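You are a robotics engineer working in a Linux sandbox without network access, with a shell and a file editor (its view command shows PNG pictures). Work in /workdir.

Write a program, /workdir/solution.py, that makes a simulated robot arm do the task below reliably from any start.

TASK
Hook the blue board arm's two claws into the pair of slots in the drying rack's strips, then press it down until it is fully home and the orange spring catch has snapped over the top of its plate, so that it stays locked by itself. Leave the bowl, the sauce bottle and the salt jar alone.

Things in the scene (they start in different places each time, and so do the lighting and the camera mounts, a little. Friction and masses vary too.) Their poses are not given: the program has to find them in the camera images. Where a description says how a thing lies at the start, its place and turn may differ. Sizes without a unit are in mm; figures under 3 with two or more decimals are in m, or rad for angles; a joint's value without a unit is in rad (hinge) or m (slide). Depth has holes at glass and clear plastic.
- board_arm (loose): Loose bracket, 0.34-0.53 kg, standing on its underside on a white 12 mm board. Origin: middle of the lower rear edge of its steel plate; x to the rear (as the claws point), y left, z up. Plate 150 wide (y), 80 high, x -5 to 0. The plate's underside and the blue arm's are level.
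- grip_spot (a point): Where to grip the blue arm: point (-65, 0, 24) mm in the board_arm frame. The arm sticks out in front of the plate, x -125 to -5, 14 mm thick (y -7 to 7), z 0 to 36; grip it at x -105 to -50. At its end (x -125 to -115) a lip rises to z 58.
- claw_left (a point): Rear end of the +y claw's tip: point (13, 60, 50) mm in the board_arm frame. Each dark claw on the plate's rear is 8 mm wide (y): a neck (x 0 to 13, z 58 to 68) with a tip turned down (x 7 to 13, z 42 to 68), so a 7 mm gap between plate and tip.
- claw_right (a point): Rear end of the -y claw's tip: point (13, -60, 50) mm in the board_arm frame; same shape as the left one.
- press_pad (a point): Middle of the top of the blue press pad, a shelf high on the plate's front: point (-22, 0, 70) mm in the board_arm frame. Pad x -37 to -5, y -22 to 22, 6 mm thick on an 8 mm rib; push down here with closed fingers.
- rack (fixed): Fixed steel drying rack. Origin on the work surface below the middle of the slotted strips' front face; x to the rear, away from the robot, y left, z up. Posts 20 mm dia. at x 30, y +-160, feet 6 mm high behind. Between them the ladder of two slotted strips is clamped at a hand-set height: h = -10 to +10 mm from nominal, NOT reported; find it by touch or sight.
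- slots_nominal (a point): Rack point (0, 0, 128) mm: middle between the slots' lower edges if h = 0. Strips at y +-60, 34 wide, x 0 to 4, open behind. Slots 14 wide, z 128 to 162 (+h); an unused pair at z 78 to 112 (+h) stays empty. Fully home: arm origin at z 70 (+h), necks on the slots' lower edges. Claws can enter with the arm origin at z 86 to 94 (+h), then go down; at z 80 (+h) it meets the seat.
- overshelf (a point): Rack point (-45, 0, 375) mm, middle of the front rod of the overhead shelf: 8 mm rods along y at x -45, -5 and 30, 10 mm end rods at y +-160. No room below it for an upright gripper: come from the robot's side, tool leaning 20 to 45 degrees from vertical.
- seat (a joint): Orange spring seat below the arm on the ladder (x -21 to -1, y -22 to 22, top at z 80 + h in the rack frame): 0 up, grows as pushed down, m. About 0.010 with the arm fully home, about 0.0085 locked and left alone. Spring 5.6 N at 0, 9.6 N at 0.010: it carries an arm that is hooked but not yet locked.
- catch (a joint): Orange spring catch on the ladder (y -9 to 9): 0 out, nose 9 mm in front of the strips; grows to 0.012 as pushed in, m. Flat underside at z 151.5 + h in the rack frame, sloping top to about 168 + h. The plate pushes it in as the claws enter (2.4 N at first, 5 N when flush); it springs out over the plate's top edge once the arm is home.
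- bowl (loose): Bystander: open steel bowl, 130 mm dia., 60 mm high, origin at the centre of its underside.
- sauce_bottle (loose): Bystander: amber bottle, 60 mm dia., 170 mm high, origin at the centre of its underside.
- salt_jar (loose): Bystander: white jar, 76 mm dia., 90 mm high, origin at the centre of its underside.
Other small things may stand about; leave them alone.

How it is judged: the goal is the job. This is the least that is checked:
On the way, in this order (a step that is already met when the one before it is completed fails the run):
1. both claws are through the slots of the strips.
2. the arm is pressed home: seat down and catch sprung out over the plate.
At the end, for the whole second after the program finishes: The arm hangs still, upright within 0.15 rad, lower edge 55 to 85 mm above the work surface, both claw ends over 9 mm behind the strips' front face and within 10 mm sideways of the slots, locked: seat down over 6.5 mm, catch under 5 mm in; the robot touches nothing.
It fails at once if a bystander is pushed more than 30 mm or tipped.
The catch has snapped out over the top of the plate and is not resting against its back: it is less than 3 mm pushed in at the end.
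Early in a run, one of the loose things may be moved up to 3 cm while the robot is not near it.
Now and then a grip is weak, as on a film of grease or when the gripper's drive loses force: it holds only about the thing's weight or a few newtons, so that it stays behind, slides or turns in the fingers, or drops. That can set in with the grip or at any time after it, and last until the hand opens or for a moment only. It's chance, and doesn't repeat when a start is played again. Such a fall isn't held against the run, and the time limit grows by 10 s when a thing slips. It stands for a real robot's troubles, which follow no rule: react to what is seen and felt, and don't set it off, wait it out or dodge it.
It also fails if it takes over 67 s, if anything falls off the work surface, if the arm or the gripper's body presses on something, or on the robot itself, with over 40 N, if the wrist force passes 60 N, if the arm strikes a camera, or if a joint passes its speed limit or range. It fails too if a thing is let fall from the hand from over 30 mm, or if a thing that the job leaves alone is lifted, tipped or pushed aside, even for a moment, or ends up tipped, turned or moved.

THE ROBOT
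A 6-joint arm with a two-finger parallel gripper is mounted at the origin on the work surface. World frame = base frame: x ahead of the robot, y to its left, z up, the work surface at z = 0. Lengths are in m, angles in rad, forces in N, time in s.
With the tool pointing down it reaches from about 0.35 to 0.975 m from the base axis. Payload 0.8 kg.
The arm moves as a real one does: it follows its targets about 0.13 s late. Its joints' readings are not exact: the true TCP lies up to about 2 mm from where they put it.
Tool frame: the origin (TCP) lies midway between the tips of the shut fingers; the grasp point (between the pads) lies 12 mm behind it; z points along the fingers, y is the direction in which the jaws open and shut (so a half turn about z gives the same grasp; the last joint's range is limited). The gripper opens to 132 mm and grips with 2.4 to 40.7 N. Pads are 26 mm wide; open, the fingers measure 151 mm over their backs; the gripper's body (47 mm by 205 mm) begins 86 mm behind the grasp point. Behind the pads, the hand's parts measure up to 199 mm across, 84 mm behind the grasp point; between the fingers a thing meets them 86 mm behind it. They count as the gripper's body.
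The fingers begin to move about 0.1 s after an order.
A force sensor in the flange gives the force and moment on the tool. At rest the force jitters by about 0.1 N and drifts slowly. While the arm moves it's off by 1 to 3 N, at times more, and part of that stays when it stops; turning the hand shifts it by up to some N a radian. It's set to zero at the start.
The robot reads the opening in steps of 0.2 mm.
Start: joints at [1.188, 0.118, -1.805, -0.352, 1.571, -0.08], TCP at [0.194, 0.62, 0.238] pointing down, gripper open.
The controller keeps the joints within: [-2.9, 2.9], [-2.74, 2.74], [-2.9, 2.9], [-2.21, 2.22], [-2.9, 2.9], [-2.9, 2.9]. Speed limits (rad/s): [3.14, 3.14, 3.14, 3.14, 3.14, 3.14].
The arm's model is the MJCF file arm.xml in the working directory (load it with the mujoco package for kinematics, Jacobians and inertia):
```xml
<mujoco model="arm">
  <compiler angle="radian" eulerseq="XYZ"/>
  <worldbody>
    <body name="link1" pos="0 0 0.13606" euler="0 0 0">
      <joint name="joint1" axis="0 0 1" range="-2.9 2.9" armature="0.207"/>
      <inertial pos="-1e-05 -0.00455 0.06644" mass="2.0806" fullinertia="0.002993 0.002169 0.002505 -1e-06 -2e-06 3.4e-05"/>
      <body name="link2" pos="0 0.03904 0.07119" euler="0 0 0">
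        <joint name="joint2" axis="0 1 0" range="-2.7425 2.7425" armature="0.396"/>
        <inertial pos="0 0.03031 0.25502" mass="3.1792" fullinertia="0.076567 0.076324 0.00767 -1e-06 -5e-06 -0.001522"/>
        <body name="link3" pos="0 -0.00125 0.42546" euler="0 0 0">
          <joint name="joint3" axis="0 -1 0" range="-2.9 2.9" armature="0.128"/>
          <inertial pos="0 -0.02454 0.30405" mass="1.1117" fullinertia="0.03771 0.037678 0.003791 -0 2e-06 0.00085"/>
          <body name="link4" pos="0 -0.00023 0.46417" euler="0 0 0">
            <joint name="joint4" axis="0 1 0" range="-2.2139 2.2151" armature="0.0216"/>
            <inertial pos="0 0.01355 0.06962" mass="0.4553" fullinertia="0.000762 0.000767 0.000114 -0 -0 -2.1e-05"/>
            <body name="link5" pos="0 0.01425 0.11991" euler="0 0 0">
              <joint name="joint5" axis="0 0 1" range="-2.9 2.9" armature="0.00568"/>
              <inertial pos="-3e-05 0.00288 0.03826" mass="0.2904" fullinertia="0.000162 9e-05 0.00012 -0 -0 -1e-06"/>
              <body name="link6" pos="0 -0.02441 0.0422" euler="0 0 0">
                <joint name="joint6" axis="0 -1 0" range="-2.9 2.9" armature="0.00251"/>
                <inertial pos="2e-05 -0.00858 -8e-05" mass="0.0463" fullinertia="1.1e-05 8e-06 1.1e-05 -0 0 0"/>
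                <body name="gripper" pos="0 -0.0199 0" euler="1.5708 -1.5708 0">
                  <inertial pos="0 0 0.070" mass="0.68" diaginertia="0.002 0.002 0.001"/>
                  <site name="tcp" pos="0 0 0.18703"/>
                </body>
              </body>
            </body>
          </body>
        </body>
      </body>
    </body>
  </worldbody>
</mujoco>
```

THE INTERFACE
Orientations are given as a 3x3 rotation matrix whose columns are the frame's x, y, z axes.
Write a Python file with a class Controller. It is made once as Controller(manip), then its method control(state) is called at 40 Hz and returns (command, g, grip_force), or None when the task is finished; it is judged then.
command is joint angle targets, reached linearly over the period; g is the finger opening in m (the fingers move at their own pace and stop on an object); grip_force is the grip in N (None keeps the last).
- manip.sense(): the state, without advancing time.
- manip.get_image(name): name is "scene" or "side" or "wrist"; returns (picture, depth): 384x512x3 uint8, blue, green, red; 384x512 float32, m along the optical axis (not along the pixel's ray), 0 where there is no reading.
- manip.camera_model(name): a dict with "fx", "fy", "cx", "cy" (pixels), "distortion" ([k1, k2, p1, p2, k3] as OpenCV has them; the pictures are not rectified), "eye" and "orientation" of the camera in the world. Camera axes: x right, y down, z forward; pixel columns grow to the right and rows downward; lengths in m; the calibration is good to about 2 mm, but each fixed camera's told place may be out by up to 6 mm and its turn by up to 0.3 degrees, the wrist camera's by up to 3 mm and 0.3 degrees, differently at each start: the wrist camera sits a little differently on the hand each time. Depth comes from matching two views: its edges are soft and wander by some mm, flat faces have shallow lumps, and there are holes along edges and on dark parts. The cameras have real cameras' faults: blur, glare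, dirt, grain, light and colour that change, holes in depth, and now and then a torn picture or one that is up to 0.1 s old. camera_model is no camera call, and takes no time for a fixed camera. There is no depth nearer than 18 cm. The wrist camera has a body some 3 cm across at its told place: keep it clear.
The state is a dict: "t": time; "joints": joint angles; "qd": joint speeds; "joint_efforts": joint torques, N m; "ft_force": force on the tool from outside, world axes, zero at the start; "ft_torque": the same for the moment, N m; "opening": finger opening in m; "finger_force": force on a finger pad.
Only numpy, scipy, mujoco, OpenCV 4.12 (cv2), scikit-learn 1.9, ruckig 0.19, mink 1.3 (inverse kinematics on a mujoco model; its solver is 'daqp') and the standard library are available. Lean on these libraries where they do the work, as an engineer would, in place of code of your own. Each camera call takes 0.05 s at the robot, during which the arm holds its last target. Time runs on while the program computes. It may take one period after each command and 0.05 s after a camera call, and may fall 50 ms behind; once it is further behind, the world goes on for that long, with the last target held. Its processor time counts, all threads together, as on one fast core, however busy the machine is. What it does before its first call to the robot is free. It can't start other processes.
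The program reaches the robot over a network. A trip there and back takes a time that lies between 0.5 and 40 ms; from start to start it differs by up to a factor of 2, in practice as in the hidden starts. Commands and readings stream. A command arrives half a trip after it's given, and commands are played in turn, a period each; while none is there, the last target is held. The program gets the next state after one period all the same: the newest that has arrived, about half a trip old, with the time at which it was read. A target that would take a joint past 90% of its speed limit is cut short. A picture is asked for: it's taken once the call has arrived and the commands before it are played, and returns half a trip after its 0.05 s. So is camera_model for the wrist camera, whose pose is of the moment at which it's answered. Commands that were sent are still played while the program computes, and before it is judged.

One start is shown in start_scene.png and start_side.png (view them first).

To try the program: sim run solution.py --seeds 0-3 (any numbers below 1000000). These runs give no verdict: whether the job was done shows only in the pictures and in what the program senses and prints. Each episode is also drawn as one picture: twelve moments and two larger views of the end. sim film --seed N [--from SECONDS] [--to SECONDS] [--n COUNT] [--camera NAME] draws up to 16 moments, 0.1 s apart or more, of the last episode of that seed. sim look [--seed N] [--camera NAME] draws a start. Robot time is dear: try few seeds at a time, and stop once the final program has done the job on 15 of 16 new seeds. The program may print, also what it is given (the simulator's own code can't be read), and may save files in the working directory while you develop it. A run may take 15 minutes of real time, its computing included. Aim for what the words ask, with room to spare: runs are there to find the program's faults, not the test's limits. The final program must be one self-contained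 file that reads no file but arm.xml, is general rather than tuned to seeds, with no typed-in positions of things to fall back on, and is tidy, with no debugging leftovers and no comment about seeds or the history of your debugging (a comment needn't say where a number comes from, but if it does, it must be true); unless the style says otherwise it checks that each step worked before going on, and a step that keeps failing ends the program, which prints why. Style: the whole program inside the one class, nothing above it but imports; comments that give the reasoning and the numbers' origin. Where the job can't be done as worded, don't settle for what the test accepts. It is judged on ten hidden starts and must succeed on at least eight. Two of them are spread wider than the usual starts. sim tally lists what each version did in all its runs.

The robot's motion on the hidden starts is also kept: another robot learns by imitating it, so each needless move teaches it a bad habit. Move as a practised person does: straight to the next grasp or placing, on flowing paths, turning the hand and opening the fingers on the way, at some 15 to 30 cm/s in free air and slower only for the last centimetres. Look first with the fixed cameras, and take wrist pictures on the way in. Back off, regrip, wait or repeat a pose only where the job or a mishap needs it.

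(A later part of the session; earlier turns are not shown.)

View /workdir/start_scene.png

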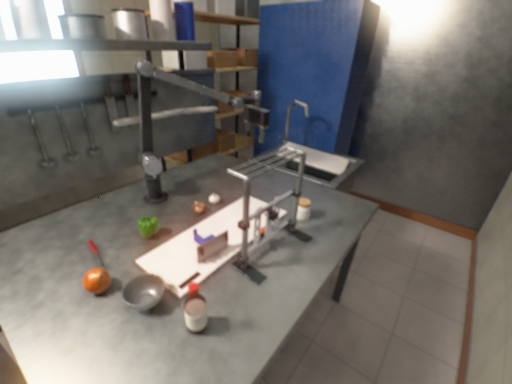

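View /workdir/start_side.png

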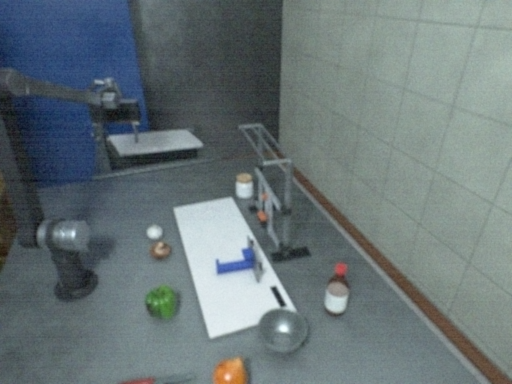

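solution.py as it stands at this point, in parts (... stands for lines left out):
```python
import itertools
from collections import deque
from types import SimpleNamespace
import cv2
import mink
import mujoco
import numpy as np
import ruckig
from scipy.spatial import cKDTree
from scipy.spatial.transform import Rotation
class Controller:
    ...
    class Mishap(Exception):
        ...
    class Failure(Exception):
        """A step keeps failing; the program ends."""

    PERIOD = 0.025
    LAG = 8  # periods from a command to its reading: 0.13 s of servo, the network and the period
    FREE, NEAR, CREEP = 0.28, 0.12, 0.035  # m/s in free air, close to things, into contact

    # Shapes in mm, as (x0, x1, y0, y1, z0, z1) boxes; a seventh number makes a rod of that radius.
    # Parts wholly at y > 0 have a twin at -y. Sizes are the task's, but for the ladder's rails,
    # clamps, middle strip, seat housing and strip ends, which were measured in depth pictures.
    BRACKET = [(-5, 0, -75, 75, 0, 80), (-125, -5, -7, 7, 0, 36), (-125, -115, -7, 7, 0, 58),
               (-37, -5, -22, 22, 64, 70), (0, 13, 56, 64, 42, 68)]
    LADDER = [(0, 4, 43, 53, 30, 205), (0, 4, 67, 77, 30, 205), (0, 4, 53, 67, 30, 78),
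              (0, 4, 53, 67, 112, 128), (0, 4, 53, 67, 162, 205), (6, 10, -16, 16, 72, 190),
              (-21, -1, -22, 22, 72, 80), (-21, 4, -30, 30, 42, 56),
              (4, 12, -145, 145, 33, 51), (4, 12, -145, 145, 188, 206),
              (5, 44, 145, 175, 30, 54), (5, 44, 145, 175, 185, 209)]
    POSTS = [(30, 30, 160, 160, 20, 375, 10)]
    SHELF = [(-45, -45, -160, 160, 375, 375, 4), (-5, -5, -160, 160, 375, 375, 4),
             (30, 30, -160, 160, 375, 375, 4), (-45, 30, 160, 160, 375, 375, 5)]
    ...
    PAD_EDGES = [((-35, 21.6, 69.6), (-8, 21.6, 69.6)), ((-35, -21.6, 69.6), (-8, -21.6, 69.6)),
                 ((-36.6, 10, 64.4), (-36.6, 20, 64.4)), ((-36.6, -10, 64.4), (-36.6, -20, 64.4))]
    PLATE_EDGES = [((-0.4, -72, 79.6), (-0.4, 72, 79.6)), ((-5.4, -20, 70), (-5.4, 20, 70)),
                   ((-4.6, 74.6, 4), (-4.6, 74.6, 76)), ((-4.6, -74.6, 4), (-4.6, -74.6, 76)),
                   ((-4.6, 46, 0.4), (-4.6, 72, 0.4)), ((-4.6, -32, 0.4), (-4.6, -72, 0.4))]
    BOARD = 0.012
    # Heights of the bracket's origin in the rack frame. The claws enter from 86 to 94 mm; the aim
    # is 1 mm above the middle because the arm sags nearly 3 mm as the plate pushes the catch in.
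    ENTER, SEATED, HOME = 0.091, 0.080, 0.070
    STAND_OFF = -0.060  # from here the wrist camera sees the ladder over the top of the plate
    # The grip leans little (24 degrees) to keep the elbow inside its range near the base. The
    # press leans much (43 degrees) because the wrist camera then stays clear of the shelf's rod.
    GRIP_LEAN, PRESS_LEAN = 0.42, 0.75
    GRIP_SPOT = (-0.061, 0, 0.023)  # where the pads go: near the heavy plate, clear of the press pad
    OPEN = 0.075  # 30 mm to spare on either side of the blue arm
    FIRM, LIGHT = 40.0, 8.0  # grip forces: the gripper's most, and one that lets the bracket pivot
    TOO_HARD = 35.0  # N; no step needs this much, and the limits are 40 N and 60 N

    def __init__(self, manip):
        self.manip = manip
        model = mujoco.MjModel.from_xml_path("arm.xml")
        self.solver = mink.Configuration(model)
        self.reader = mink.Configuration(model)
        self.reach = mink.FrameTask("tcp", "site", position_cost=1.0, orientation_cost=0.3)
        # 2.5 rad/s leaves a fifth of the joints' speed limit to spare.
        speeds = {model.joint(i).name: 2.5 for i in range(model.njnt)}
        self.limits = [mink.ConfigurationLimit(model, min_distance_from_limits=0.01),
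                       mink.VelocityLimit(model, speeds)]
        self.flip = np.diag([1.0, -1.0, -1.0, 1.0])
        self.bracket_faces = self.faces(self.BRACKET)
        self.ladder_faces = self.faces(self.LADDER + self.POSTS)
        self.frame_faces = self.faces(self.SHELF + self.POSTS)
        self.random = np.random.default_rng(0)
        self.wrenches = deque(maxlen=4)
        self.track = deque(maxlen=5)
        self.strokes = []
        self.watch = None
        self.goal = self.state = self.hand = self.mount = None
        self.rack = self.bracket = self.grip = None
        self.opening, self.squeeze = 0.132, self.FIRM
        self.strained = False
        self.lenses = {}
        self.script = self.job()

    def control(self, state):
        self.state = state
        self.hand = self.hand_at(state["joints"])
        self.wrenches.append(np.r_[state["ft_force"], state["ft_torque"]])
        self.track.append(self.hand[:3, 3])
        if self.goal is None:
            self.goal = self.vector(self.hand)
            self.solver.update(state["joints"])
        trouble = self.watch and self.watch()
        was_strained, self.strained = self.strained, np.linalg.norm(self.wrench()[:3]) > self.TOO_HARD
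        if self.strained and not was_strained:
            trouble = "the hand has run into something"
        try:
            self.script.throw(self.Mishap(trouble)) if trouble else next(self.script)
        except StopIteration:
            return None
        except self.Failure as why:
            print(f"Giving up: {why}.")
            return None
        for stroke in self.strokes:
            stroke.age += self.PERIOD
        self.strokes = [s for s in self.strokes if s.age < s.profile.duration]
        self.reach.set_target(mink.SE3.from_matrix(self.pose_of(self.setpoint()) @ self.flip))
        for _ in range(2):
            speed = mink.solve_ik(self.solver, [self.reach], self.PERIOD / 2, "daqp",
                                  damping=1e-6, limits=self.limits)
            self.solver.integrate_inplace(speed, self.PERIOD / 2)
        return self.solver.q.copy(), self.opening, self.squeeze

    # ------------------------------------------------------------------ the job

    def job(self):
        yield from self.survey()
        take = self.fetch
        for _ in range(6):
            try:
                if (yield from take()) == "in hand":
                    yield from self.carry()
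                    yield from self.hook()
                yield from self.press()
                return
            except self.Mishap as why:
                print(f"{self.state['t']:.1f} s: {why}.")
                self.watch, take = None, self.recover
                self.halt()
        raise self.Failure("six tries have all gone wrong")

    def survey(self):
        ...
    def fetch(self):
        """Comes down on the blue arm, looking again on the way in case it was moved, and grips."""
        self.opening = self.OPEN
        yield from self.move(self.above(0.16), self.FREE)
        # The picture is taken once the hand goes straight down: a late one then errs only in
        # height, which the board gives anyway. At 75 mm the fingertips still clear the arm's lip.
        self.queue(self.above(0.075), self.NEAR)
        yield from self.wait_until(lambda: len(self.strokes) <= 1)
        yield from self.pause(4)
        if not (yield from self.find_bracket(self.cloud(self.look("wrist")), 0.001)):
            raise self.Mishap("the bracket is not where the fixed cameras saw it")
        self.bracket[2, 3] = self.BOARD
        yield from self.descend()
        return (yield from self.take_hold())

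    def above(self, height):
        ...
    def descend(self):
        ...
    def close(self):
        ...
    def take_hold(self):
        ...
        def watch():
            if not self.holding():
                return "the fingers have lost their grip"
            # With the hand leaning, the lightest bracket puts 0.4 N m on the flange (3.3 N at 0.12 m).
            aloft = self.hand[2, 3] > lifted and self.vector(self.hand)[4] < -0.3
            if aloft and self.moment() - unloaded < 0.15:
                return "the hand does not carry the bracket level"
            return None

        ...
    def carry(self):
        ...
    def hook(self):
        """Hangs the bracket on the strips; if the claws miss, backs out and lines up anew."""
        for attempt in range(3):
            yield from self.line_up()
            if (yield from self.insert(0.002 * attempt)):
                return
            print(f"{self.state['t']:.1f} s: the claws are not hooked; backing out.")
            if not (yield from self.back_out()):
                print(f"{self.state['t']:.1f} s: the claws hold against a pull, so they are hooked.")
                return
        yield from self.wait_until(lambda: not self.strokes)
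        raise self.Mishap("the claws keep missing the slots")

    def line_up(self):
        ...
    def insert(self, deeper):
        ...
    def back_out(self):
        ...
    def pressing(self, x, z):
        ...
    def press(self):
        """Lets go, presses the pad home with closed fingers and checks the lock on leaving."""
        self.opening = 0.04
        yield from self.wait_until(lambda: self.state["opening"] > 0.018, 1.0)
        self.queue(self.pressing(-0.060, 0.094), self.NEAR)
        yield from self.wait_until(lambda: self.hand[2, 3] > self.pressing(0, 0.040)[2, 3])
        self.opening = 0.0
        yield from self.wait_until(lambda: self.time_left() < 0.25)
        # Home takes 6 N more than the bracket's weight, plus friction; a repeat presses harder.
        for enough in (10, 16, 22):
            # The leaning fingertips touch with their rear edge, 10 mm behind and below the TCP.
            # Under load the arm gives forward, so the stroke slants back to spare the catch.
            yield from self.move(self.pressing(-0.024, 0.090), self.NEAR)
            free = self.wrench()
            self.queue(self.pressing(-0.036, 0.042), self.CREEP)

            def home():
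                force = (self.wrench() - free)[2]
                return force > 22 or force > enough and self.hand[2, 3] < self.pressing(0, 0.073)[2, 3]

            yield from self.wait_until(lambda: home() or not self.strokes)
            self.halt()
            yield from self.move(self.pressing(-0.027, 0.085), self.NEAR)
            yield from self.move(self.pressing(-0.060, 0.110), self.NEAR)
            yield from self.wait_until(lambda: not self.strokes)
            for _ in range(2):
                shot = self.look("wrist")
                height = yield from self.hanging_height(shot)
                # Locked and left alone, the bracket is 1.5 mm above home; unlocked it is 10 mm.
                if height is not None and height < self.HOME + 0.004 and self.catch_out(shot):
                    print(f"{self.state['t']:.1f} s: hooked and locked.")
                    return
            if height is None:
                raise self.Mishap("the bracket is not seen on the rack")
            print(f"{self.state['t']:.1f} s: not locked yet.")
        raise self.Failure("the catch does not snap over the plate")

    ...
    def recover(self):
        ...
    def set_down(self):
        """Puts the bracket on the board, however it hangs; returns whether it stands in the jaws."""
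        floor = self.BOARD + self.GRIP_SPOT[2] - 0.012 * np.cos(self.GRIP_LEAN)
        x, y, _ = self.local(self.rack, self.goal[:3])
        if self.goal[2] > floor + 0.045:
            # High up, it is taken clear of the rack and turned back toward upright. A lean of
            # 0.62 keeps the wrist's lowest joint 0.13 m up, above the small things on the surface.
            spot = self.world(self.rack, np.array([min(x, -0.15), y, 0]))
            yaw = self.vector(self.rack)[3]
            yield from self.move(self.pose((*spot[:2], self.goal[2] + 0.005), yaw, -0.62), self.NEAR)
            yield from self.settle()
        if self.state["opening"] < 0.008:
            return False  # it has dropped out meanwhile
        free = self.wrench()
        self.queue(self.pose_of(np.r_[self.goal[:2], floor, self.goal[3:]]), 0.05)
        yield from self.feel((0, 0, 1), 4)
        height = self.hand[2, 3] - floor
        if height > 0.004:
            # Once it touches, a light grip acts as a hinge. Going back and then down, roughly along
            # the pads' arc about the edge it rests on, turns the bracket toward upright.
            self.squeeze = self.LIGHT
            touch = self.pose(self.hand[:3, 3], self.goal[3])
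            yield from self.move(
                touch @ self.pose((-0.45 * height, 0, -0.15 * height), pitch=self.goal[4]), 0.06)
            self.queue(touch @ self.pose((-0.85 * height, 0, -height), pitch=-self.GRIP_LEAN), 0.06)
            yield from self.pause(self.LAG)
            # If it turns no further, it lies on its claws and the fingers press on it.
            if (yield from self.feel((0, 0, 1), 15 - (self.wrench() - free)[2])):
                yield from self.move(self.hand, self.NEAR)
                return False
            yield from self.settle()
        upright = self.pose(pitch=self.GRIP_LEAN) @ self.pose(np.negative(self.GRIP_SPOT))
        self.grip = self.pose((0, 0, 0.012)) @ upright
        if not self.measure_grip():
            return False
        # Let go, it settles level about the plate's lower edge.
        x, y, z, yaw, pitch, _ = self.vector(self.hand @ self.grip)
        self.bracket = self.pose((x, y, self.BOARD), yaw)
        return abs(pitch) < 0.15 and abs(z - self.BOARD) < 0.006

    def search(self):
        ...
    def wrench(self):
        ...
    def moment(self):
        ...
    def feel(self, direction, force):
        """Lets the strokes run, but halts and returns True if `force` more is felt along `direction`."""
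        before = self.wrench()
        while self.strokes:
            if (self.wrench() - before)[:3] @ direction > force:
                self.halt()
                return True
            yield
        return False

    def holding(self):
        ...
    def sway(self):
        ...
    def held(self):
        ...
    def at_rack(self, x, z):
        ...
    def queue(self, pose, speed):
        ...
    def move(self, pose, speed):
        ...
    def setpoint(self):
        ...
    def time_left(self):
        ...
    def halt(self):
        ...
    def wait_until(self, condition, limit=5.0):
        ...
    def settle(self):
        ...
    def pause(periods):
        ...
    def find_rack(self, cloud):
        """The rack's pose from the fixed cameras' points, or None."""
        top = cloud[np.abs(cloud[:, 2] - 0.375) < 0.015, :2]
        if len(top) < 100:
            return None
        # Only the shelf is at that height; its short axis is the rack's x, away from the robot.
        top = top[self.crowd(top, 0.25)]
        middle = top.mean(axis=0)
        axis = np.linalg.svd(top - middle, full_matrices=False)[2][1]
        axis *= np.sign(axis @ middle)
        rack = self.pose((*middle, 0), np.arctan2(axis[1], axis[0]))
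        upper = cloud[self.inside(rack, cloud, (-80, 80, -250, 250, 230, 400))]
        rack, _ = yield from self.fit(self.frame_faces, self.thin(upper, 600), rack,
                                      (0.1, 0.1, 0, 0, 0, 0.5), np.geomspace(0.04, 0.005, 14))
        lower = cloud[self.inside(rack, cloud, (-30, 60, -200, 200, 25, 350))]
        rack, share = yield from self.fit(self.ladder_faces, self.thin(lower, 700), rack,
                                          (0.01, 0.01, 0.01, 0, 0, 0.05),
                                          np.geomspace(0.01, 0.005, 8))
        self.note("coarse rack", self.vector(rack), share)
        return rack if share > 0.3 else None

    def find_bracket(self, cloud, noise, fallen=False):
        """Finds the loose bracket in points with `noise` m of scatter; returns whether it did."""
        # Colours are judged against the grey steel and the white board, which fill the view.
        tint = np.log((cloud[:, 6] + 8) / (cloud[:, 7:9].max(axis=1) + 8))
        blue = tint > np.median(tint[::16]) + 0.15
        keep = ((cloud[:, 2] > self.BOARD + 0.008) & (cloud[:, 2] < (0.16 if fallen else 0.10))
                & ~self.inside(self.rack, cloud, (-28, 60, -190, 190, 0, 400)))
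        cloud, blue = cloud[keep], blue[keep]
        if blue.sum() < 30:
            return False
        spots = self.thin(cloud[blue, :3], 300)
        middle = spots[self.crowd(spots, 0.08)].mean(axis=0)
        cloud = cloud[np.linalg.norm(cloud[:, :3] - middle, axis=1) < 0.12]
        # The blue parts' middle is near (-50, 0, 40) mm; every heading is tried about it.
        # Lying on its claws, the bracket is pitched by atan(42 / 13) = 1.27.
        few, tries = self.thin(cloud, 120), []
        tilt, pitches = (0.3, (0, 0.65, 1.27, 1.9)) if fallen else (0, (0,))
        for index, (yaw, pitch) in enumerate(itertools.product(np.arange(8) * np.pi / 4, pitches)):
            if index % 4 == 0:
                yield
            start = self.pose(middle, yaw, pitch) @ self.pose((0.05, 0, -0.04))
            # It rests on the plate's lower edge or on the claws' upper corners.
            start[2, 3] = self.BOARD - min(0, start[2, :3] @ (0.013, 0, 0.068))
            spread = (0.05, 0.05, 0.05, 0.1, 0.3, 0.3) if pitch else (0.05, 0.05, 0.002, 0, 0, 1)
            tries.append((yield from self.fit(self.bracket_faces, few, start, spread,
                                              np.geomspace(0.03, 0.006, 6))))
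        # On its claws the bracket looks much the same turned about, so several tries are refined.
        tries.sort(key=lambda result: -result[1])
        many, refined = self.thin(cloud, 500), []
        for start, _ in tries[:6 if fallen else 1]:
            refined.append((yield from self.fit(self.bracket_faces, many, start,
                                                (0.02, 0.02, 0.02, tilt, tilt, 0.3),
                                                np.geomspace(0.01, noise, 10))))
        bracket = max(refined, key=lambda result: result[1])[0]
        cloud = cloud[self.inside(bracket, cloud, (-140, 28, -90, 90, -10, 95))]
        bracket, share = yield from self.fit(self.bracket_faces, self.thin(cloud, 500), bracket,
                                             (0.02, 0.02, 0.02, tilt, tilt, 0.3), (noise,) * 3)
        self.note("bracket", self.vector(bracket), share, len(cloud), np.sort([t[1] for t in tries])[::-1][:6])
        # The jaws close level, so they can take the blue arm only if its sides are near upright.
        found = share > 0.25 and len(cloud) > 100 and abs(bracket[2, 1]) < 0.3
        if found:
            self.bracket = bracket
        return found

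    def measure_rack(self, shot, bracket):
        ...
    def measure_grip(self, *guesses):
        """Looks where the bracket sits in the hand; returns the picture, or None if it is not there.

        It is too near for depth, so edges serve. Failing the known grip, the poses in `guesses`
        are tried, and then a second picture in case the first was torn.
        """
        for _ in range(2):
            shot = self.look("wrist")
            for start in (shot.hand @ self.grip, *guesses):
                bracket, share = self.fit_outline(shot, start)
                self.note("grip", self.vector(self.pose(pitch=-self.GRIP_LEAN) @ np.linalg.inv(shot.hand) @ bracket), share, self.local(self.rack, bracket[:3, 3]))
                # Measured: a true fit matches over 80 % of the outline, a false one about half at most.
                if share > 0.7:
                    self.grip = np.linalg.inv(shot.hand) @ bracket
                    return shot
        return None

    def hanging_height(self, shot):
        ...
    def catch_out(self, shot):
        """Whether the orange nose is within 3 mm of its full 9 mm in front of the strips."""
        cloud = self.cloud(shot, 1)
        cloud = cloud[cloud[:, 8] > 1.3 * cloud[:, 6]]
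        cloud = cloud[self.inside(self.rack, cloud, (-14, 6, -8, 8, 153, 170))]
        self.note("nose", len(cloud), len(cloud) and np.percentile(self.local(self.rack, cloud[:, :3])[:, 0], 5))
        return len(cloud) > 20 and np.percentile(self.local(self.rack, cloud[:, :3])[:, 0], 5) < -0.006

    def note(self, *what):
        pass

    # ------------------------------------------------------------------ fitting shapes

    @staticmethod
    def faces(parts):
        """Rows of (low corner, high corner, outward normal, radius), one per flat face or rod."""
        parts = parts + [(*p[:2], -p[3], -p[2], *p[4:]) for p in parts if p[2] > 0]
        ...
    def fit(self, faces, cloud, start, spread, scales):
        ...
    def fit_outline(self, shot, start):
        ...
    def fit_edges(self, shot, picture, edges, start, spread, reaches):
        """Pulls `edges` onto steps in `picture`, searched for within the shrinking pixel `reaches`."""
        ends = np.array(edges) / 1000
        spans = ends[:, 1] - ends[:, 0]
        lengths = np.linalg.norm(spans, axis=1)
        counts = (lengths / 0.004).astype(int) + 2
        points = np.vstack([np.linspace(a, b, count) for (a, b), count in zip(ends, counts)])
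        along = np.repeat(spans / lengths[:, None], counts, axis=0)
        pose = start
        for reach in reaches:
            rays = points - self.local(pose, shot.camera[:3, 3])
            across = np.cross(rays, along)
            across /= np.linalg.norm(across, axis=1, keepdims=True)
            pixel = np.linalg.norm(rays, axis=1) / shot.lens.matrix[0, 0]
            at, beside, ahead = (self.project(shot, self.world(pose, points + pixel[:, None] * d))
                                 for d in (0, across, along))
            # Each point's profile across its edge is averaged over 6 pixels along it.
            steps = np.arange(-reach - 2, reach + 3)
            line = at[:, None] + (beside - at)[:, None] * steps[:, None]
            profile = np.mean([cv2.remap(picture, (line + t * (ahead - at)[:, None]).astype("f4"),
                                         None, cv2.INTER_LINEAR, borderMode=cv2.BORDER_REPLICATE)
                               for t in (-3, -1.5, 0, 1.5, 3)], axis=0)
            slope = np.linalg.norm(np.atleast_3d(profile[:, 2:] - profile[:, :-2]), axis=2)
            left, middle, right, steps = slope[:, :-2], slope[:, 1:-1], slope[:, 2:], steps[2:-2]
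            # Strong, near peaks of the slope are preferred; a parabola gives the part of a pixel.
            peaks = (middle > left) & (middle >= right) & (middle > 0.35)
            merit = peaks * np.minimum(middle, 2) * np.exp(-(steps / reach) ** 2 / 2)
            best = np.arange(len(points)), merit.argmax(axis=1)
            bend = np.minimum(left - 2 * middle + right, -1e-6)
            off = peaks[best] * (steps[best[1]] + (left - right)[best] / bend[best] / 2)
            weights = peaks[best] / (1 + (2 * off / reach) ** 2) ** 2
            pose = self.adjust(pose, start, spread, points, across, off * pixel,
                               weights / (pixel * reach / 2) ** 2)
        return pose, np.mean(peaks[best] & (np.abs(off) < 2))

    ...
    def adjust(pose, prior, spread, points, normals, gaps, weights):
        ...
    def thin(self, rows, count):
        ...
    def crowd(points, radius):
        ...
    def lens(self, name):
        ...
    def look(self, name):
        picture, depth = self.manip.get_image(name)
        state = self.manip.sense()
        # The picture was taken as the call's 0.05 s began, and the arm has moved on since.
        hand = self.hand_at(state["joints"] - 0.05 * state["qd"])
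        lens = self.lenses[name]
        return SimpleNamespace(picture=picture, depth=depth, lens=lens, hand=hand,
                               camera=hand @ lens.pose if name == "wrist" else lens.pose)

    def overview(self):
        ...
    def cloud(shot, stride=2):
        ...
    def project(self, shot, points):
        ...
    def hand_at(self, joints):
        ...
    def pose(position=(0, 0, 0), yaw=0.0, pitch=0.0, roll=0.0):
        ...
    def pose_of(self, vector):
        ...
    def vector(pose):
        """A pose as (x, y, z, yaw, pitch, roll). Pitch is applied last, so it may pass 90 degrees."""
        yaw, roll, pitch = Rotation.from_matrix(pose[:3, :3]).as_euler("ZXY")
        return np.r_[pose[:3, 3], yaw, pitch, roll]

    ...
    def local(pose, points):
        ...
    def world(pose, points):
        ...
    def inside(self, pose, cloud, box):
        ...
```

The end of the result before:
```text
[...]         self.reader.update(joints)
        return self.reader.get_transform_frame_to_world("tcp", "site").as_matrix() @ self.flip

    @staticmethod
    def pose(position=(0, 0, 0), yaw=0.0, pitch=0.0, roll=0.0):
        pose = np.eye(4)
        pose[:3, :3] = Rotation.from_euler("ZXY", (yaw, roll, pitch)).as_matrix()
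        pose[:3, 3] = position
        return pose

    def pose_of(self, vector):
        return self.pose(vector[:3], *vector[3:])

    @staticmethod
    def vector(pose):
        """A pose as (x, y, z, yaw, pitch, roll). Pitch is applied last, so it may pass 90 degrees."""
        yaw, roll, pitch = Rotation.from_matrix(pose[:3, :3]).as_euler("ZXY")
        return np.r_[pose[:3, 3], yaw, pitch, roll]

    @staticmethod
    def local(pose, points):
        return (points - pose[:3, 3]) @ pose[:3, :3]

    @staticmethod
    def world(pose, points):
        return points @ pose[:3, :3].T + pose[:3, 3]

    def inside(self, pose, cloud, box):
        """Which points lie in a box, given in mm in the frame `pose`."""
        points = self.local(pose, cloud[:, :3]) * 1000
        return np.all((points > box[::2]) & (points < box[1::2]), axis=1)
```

```bash
cd /workdir && python - <<'EOF'
import re
s = open('solution.py').read()
s = re.sub(r'^\s*self\.note\(.*\)\n', '', s, flags=re.M) if False else "".join(l for l in s.splitlines(True) if not l.lstrip().startswith("self.note("))
def rep(a, b):
    global s
    assert s.count(a) == 1, (s.count(a), a)
    s = s.replace(a, b)
rep('''    def note(self, *what):
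        pass

''', '')
rep('self.goal = self.state = self.hand = self.mount = None', 'self.goal = self.state = self.hand = None')
rep('''        self.manip = manip
''', '''        self.manip = manip
        cv2.setNumThreads(1)  # all threads' time is charged, so more of them gain nothing
''')
rep('''        trouble = self.watch and self.watch()
        was_strained, self.strained = self.strained, np.linalg.norm(self.wrench()[:3]) > self.TOO_HARD
        if self.strained and not was_strained:
            trouble = "the hand has run into something"
        try:
            self.script.throw(self.Mishap(trouble)) if trouble else next(self.script)
''', '''        trouble = self.watch() if self.watch else None
        strained = np.linalg.norm(self.wrench()[:3]) > self.TOO_HARD
        if strained and not self.strained:
            trouble = "the hand has run into something"
        self.strained = strained
        try:
            if trouble:
                self.script.throw(self.Mishap(trouble))
            else:
                next(self.script)
''')
rep('''    # Parts wholly at y > 0 have a twin at -y. Sizes are the task's, but for the ladder's rails,
    # clamps, middle strip, seat housing and strip ends, which were measured in depth pictures.
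''', '''    # Parts wholly at y > 0 have a twin at -y. Sizes are the task's where it gives them. The rest
    # (rails, clamps, middle strip, seat and housing, strip ends) are read off depth pictures, the
    # ladder's top only roughly.
''')
rep('''    GRIP_SPOT = (-0.061, 0, 0.023)  # where the pads go: near the heavy plate, clear of the press pad
''', '''    GRIP_SPOT = (-0.061, 0, 0.023)  # for the pads: near the heavy plate, clear of the press pad
''')
rep('''        # The picture is taken once the hand goes straight down: a late one then errs only in
''', '''        # The picture is taken once the hand goes straight down: a stale one then errs only in
''')
rep('''            # With the hand leaning, the lightest bracket puts 0.4 N m on the flange (3.3 N at 0.12 m).
''', '''            # In the leaning hand the lightest bracket (3.3 N at 0.12 m) puts 0.4 N m on the flange.
''')
rep('''                print(f"{self.state['t']:.1f} s: the claws hold against a pull, so they are hooked.")
''', '''                self.say("the claws hold against a pull, so they are hooked")
''')
rep('''print(f"{self.state['t']:.1f} s: the claws are not hooked; backing out.")''', '''self.say("the claws are not hooked; backing out")''')
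rep('''print(f"{self.state['t']:.1f} s: {why}.")''', '''self.say(why)''')
rep('''print(f"{self.state['t']:.1f} s: hooked and locked.")''', '''self.say("hooked and locked")''')
rep('''print(f"{self.state['t']:.1f} s: not locked yet.")''', '''self.say("not locked yet")''')
rep('''print(f"Giving up: {why}.")''', '''self.say(f"giving up: {why}")''')
rep('''        return self.solver.q.copy(), self.opening, self.squeeze
''', '''        return self.solver.q.copy(), self.opening, self.squeeze

    def say(self, news):
        print(f"{self.state['t']:.1f} s: {news}.")
''')
rep('''                force = (self.wrench() - free)[2]
                return force > 22 or force > enough and self.hand[2, 3] < self.pressing(0, 0.073)[2, 3]
''', '''                force = (self.wrench() - free)[2]
                low = self.hand[2, 3] < self.pressing(0, 0.073)[2, 3]
                return force > 22 or (force > enough and low)
''')
rep('''        """Puts the bracket on the board, however it hangs; returns whether it stands in the jaws."""''',
    '''        """Puts the bracket down, however it hangs; returns whether it stands between the jaws."""''')
rep('''            yaw = self.vector(self.rack)[3]
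            yield from self.move(self.pose((*spot[:2], self.goal[2] + 0.005), yaw, -0.62), self.NEAR)
''', '''            clear = self.pose((*spot[:2], self.goal[2] + 0.005), self.vector(self.rack)[3], -0.62)
            yield from self.move(clear, self.NEAR)
''')
rep('''        """Lets the strokes run, but halts and returns True if `force` more is felt along `direction`."""''',
    '''        """Lets the strokes run; halts and returns True on feeling `force` more in `direction`."""''')
rep('''        """Looks where the bracket sits in the hand; returns the picture, or None if it is not there.''',
    '''        """Looks where the bracket sits in the hand; returns the picture, or None if it is gone.''')
rep('''                # Measured: a true fit matches over 80 % of the outline, a false one about half at most.
''', '''                # In trial pictures a true fit matched over 80 % of the outline; with the bracket
                # gone or swung down, about half at most was matched.
''')
rep('''        return len(cloud) > 20 and np.percentile(self.local(self.rack, cloud[:, :3])[:, 0], 5) < -0.006
''', '''        nose = self.local(self.rack, cloud[:, :3])[:, 0]
        return len(nose) > 20 and np.percentile(nose, 5) < -0.006
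''')
rep('''        """Pulls `edges` onto steps in `picture`, searched for within the shrinking pixel `reaches`."""''',
    '''        """Pulls `edges` onto steps in `picture`, sought within the shrinking pixel `reaches`."""''')
rep('''        # The picture was taken as the call's 0.05 s began, and the arm has moved on since.
''', '''        # The arm moves on during the call, so its pose is wound back by the call's 0.05 s.
''')
rep('''        """A pose as (x, y, z, yaw, pitch, roll). Pitch is applied last, so it may pass 90 degrees."""''',
    '''        """A pose as (x, y, z, yaw, pitch, roll). Pitch comes last, so it may pass 90 degrees."""''')
open('solution.py','w').write(s)
EOF
awk 'length>100{print FILENAME":"NR": "length}' solution.py; python -m pyflakes solution.py 2>&1 | head; grep -n "note\|mount\|print(" solution.py; python -c "import solution"; wc -l solution.py
```

```text
128:        print(f"{self.state['t']:.1f} s: {news}.")
846 solution.py
```

```bash
cd /workdir && md5sum solution.py && sim run solution.py --seeds 100-103 2>&1 | tail -40
```

```text
00313ccc410a74e057012ae476703a20  solution.py
seed 100: ran (16.34 s, 0.12 s of it while the program computed)
  peaks (forces smoothed over 0.04 s; joint_speed as a share of its limit): {'wrist_N': 14.59, 'joint_speed': 0.26}
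  printed:
    15.0 s: hooked and locked.
seed 101: ran (15.72 s, 0.06 s of it while the program computed)
  peaks (forces smoothed over 0.04 s; joint_speed as a share of its limit): {'wrist_N': 13.17, 'joint_speed': 0.42}
  printed:
    14.4 s: hooked and locked.
seed 102: ran (15.37 s, 0.12 s of it while the program computed)
  peaks (forces smoothed over 0.04 s; joint_speed as a share of its limit): {'wrist_N': 15.21, 'joint_speed': 0.23}
  printed:
    14.0 s: hooked and locked.
seed 103: ran (15.35 s, 0.12 s of it while the program computed)
  peaks (forces smoothed over 0.04 s; joint_speed as a share of its limit): {'wrist_N': 15.79, 'joint_speed': 0.27}
  printed:
    14.0 s: hooked and locked.
seed 100 drawn, picture: /workdir/pics/film_34_100.png
seed 101 drawn, picture: /workdir/pics/film_34_101.png
seed 102 drawn, picture: /workdir/pics/film_34_102.png
seed 103 drawn, picture: /workdir/pics/film_34_103.png
4 run
```

View /workdir/pics/film_34_100.png

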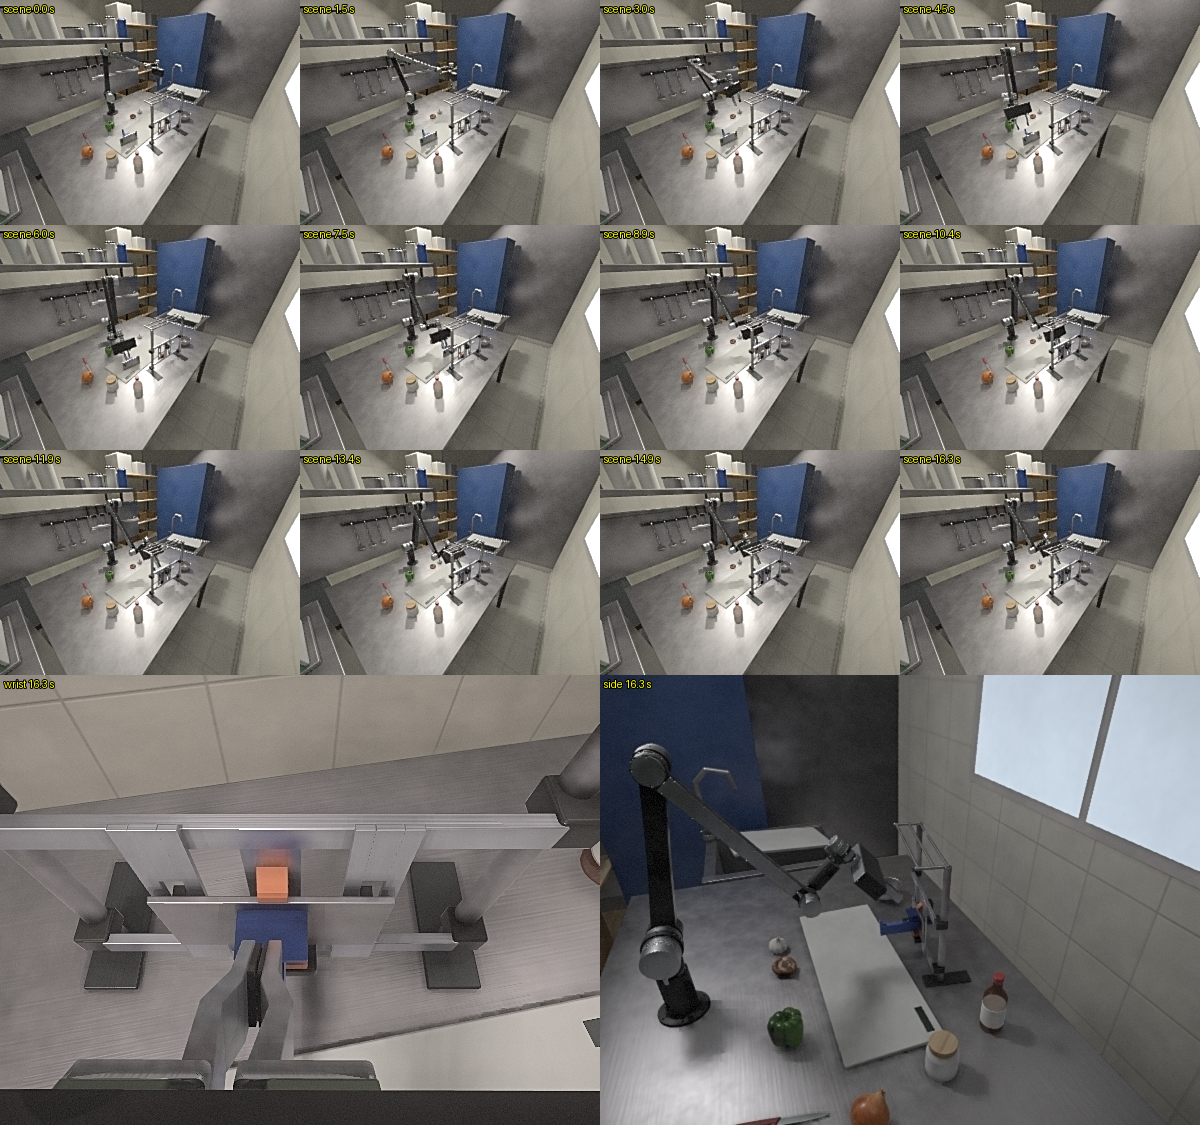

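```bash
cd /workdir && sim run solution.py --seeds 104-107 2>&1 | tail -40
```

```text
seed 104: ran (14.93 s, 0.14 s of it while the program computed)
  peaks (forces smoothed over 0.04 s; joint_speed as a share of its limit): {'wrist_N': 13.08, 'joint_speed': 0.22}
  printed:
    13.6 s: hooked and locked.
seed 105: ran (15.63 s, 0.07 s of it while the program computed)
  peaks (forces smoothed over 0.04 s; joint_speed as a share of its limit): {'wrist_N': 14.02, 'joint_speed': 0.41}
  printed:
    14.3 s: hooked and locked.
seed 106: ran (15.9 s, 0.18 s of it while the program computed)
  peaks (forces smoothed over 0.04 s; joint_speed as a share of its limit): {'wrist_N': 14.48, 'joint_speed': 0.25}
  printed:
    14.6 s: hooked and locked.
seed 107: ran (14.42 s, 0.12 s of it while the program computed)
  peaks (forces smoothed over 0.04 s; joint_speed as a share of its limit): {'wrist_N': 15.75, 'joint_speed': 0.52}
  printed:
    13.1 s: hooked and locked.
seed 104 drawn, picture: /workdir/pics/film_38_104.png
seed 105 drawn, picture: /workdir/pics/film_38_105.png
seed 106 drawn, picture: /workdir/pics/film_38_106.png
seed 107 drawn, picture: /workdir/pics/film_38_107.png
4 run
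```

```bash
cd /workdir && sim run solution.py --seeds 108-111 2>&1 | tail -40
```

```text
seed 108: ran (15.25 s, 0.11 s of it while the program computed)
  peaks (forces smoothed over 0.04 s; joint_speed as a share of its limit): {'wrist_N': 15.97, 'joint_speed': 0.24}
  printed:
    13.9 s: hooked and locked.
seed 109: ran (18.08 s, 0.06 s of it while the program computed)
  peaks (forces smoothed over 0.04 s; joint_speed as a share of its limit): {'wrist_N': 22.02, 'joint_speed': 0.29}
  printed:
    8.4 s: the claws are not hooked; backing out.
    16.8 s: hooked and locked.
seed 110: ran (18.94 s, 0.15 s of it while the program computed)
  peaks (forces smoothed over 0.04 s; joint_speed as a share of its limit): {'wrist_N': 19.86, 'joint_speed': 0.26}
  printed:
    9.3 s: the claws are not hooked; backing out.
    17.6 s: hooked and locked.
seed 111: ran (15.63 s, 0.06 s of it while the program computed)
  peaks (forces smoothed over 0.04 s; joint_speed as a share of its limit): {'wrist_N': 14.96, 'joint_speed': 0.28}
  printed:
    14.3 s: hooked and locked.
seed 108 drawn, picture: /workdir/pics/film_42_108.png
seed 109 drawn, picture: /workdir/pics/film_42_109.png
seed 110 drawn, picture: /workdir/pics/film_42_110.png
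seed 111 drawn, picture: /workdir/pics/film_42_111.png
4 run
```

```bash
cd /workdir && sim film --seed 109 --from 6.4 --to 12.4 --n 16 --camera wrist; sim film --seed 110 --from 7.2 --to 13.2 --n 16 --camera wrist
```

```text
picture: /workdir/pics/part_1_109.png
picture: /workdir/pics/part_2_110.png
```

View /workdir/pics/part_1_109.png

View /workdir/pics/part_2_110.png

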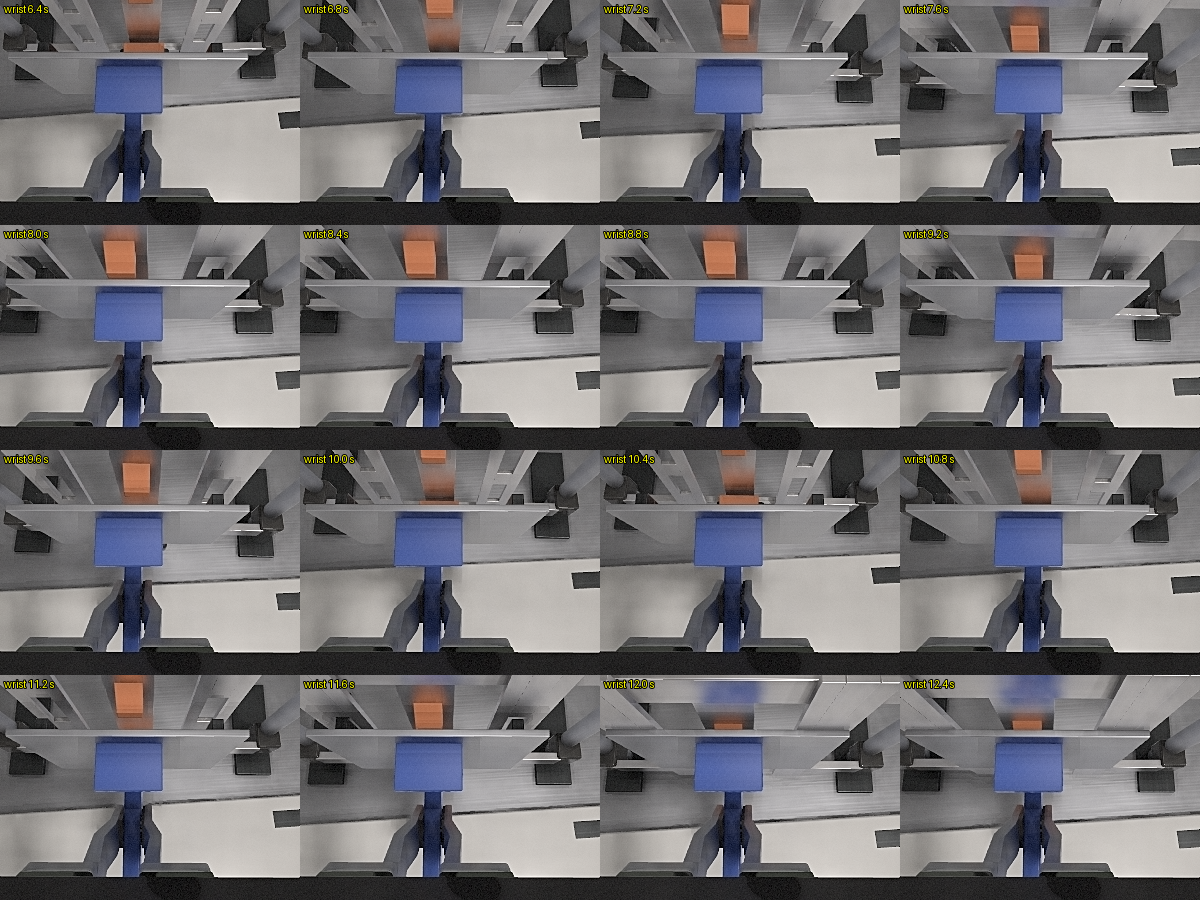

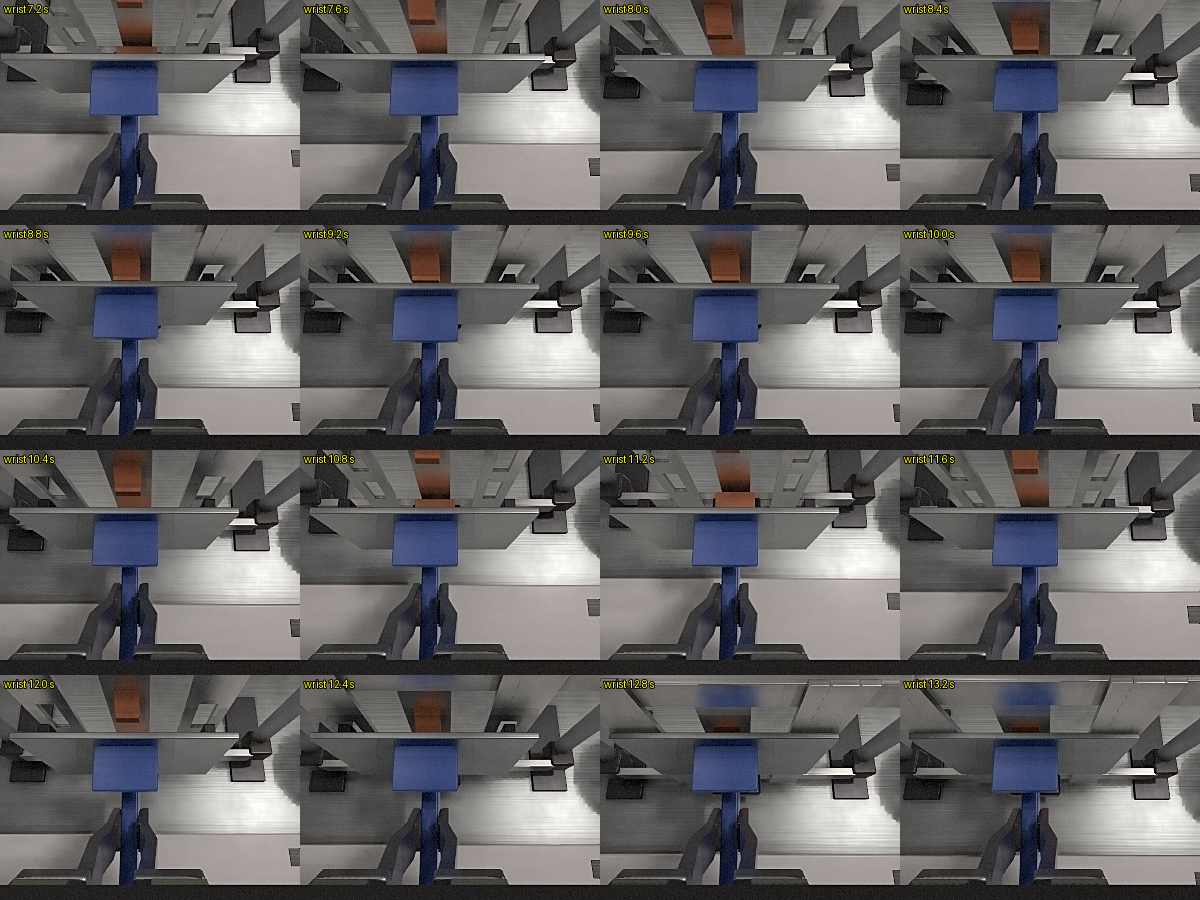

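```bash
cd /workdir && cat dev/mk.py; echo ------; cat dev/m.py; echo -----; cat dev/show.py; ls dev data | head -80
```

```text
# builds dev/run.py = solution.py + logging subclass (+ optional fault injection code)
import sys
src=open('solution.py').read()
extra=open(sys.argv[1]).read() if len(sys.argv)>1 else ''
open('dev/run.py','w').write(src+'''
import pickle, time, traceback
np.set_printoptions(precision=4,suppress=True,linewidth=200)
Base=Controller
class Controller(Base):
    def __init__(s,m):
        super().__init__(m); s.log=[]; s.shots=[]; s.notes=[]
    def note(s,*w):
        s.notes.append((s.state['t'],w)); print('%.2f'%s.state['t'],*[round(float(x),4) if isinstance(x,(float,np.floating)) else x for x in w])
    def look(s,n):
        r=super().look(n); s.shots.append(dict(n=n,t=s.state['t'],picture=r.picture,depth=r.depth,camera=r.camera,hand=r.hand,st=s.manip.sense(),K=r.lens.matrix,dist=r.lens.distortion,rack=s.rack,grip=s.grip,bracket=s.bracket)); return r
    def phase(s):
        g=s.script;n=[]
        while g is not None and getattr(g,'gi_frame',None) is not None: n.append('%s:%d'%(g.gi_code.co_name,g.gi_frame.f_lineno));g=g.gi_yieldfrom
        return n
    def inject(s,r): return r
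    def control(s,st):
        t=time.process_time()
        try: r=super().control(st)
        except Exception as e: print(st['t'],traceback.format_exc()[-500:]); r=None
        if r is None:
            k=int(s.lenses['side'].pose[0,3]*1e6); print('key',k,'end',st['t'],'mount',s.vector(s.lenses['wrist'].pose))
            pickle.dump(dict(log=s.log,shots=s.shots,notes=s.notes),open('data/r_%d.pkl'%k,'wb')); return None
        r=s.inject(r)
        s.log.append(dict(st,cmd=r[0],g=r[1],gf=r[2],set=s.setpoint(),hand=s.vector(s.hand),cpu=time.process_time()-t,ph=s.phase(),rack=s.rack,grip=s.grip))
        return r
'''+extra)
------
import sys; sys.path.insert(0,'dev')
from show import *
ims=[]
for k in sys.argv[1:]:
    d=load(k);L=d['log'];rf=L[-1]['rack']
    t=np.array([l['t'] for l in L]);H=np.array([l['hand'] for l in L])
    v=np.r_[0,np.linalg.norm(np.diff(H[:,:3],axis=0),axis=1)/np.diff(t)]
    ims.append(plot([v,np.array([l['opening'] for l in L])*2,np.array([np.linalg.norm(l['ft_force']) for l in L])/100],t,H=220,W=int(t[-1]*120)))
    out=[]
    for l in L:
        if any('insert' in p for p in l['ph']):
            T=np.linalg.inv(l['rack'])@C.pose(l['hand'][:3],*l['hand'][3:])@l['grip']
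            c=C.world(T,np.array([[.013,.06,.05],[.013,-.06,.05]]))*1000
            out.append(np.r_[c[:,0],c[:,1].mean(),c[:,2].mean()-140,l['ft_force']@l['rack'][:3,:3]])
    out=np.array(out);out[:,4:]-=out[:3,4:].mean(0)
    print(k)
    for x in (-4,0,3,8,11): print('   ',out[np.argmax(out[:,:2].mean(1)>x)])
    print('    end',out[-1],'maxF',abs(out[:,4:]).max(0))
W=max(i.shape[1] for i in ims)
cv2.imwrite('pics/a.png',np.vstack([np.pad(i,((0,0),(0,W-i.shape[1]),(0,0)),constant_values=255) for i in ims]))
-----
import sys; sys.path.insert(0,'dev');sys.path.insert(0,'.')
from u import *
from v4 import plot
from solution import Controller as C
from types import SimpleNamespace as NS
import os
np.set_printoptions(precision=1,suppress=True,linewidth=200)
def load(key=None):
    f='data/r_%s.pkl'%key if key else max(glob.glob('data/r_*'),key=os.path.getmtime)
    return pickle.load(open(f,'rb'))
def trace(d,t0,t1,n=4):
    L=d['log']
    for i,l in enumerate(L):
        if t0<=l['t']<=t1 and i%n==0:
            R=l['rack'] if l['rack'] is not None else np.eye(4);k=max(i-1,0)
            v=np.linalg.norm(l['hand'][:3]-L[k]['hand'][:3])/max(l['t']-L[k]['t'],1e-3)
            print('%.2f'%l['t'],'set',C.local(R,l['set'][:3])*1000,'is',C.local(R,l['hand'][:3])*1000,'v%3d'%(v*1000),'F',l['ft_force']@R[:3,:3],'M',np.round(l['ft_torque']@R[:3,:3]*100).astype(int),'o%.1f f%.0f'%(l['opening']*1000,l['finger_force']),'cpu%d'%(l['cpu']*1000),l['ph'][1:2])
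def sheet(d,name='pics/a.png',sel=None):
    ims=[]
    for s in d['shots'][2:] if sel is None else [d['shots'][i] for i in sel]:
        im=s['picture'].copy();cv2.putText(im,'%.2f'%s['t'],(5,375),0,.7,(0,0,255),2);ims.append(im)
    ims+=[ims[0]*0]*(-len(ims)%3)
    cv2.imwrite(name,np.vstack([np.hstack(ims[i:i+3]) for i in range(0,len(ims),3)]))
if __name__=='__main__':
    d=load(sys.argv[1] if len(sys.argv)>1 and sys.argv[1]!='-' else None)
    if len(sys.argv)>2: trace(d,float(sys.argv[2]),float(sys.argv[3]),int(sys.argv[4]) if len(sys.argv)>4 else 4)
    sheet(d)
data:
p0_0_26021.pkl
p0_1_27522.pkl
p0_2_27615.pkl
p0_3_25874.pkl
p0_4_25175.pkl
p0_5_26516.pkl
p1_25175.pkl
p1_27615.pkl
r_251757.pkl
r_252069.pkl
r_254857.pkl
r_258251.pkl
r_258741.pkl
r_260219.pkl
r_260737.pkl
r_261539.pkl
r_266743.pkl
r_267767.pkl
r_269448.pkl
r_275220.pkl
r_275494.pkl
r_276581.pkl
r_278401.pkl
r_278827.pkl
r_282045.pkl
r_286358.pkl
x1.pkl
x2.pkl
x3.pkl

dev:
inj.json
inj1.py
inj2.py
k.py
m.py
mk.py
probe0.py
probe1.py
run.py
show.py
solution_notes.py
t1.py
t2.py
t3.py
t4.py
t5.py
t6.py
u.py
v0.py
v1.py
v2.py
v3.py
v4.py
v5.py
vis.py
```

```bash
cd /workdir && cat > dev/inj3.py <<'EOF'
Logged=Controller
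class Controller(Logged):
    def find_rack(s,c):
        r=yield from super().find_rack(c); s.note('coarse',s.vector(r)); return r
    def measure_rack(s,shot,b):
        r=yield from super().measure_rack(shot,b); s.note('rack',s.vector(s.rack),r); return r
    def measure_grip(s,*g):
        r=super().measure_grip(*g); s.note('grip',s.vector(s.pose(pitch=-s.GRIP_LEAN)@s.grip),bool(r)); return r
EOF
python dev/mk.py dev/inj3.py && sim run dev/run.py --seeds 109 2>&1 | tail -30
```

```text
seed 109: ran (18.07 s, 0.05 s of it while the program computed)
  peaks (forces smoothed over 0.04 s; joint_speed as a share of its limit): {'wrist_N': 21.38, 'joint_speed': 0.33}
  printed:
    0.33 coarse [ 0.6857 -0.0472 -0.0076 -0.0753 -0.     -0.    ]
    4.41 grip [ 0.0543 -0.0018 -0.0104 -0.0001 -0.0025 -0.0022] True
    6.43 grip [ 0.0543 -0.0016 -0.0106 -0.     -0.0027  0.0008] True
    6.74 rack [ 0.6844 -0.054  -0.0062 -0.0657 -0.     -0.    ] True
    8.4 s: the claws are not hooked; backing out.
    10.22 grip [ 0.0545 -0.0017 -0.0083 -0.0033 -0.0473  0.0035] True
    10.52 rack [ 0.6843 -0.0539 -0.0065 -0.0709 -0.     -0.    ] True
    12.52 grip [ 0.0545 -0.0017 -0.0077 -0.003  -0.0554  0.0034] True
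    16.73 rack [ 0.6836 -0.0538 -0.0058 -0.0725 -0.     -0.    ] True
    16.8 s: hooked and locked.
    key 274117 end 16.75 mount [ 0.0744 -0.0155  0.1663  1.5703 -3.1411  0.2649]
seed 109 drawn, picture: /workdir/pics/film_43_109.png
1 run
```

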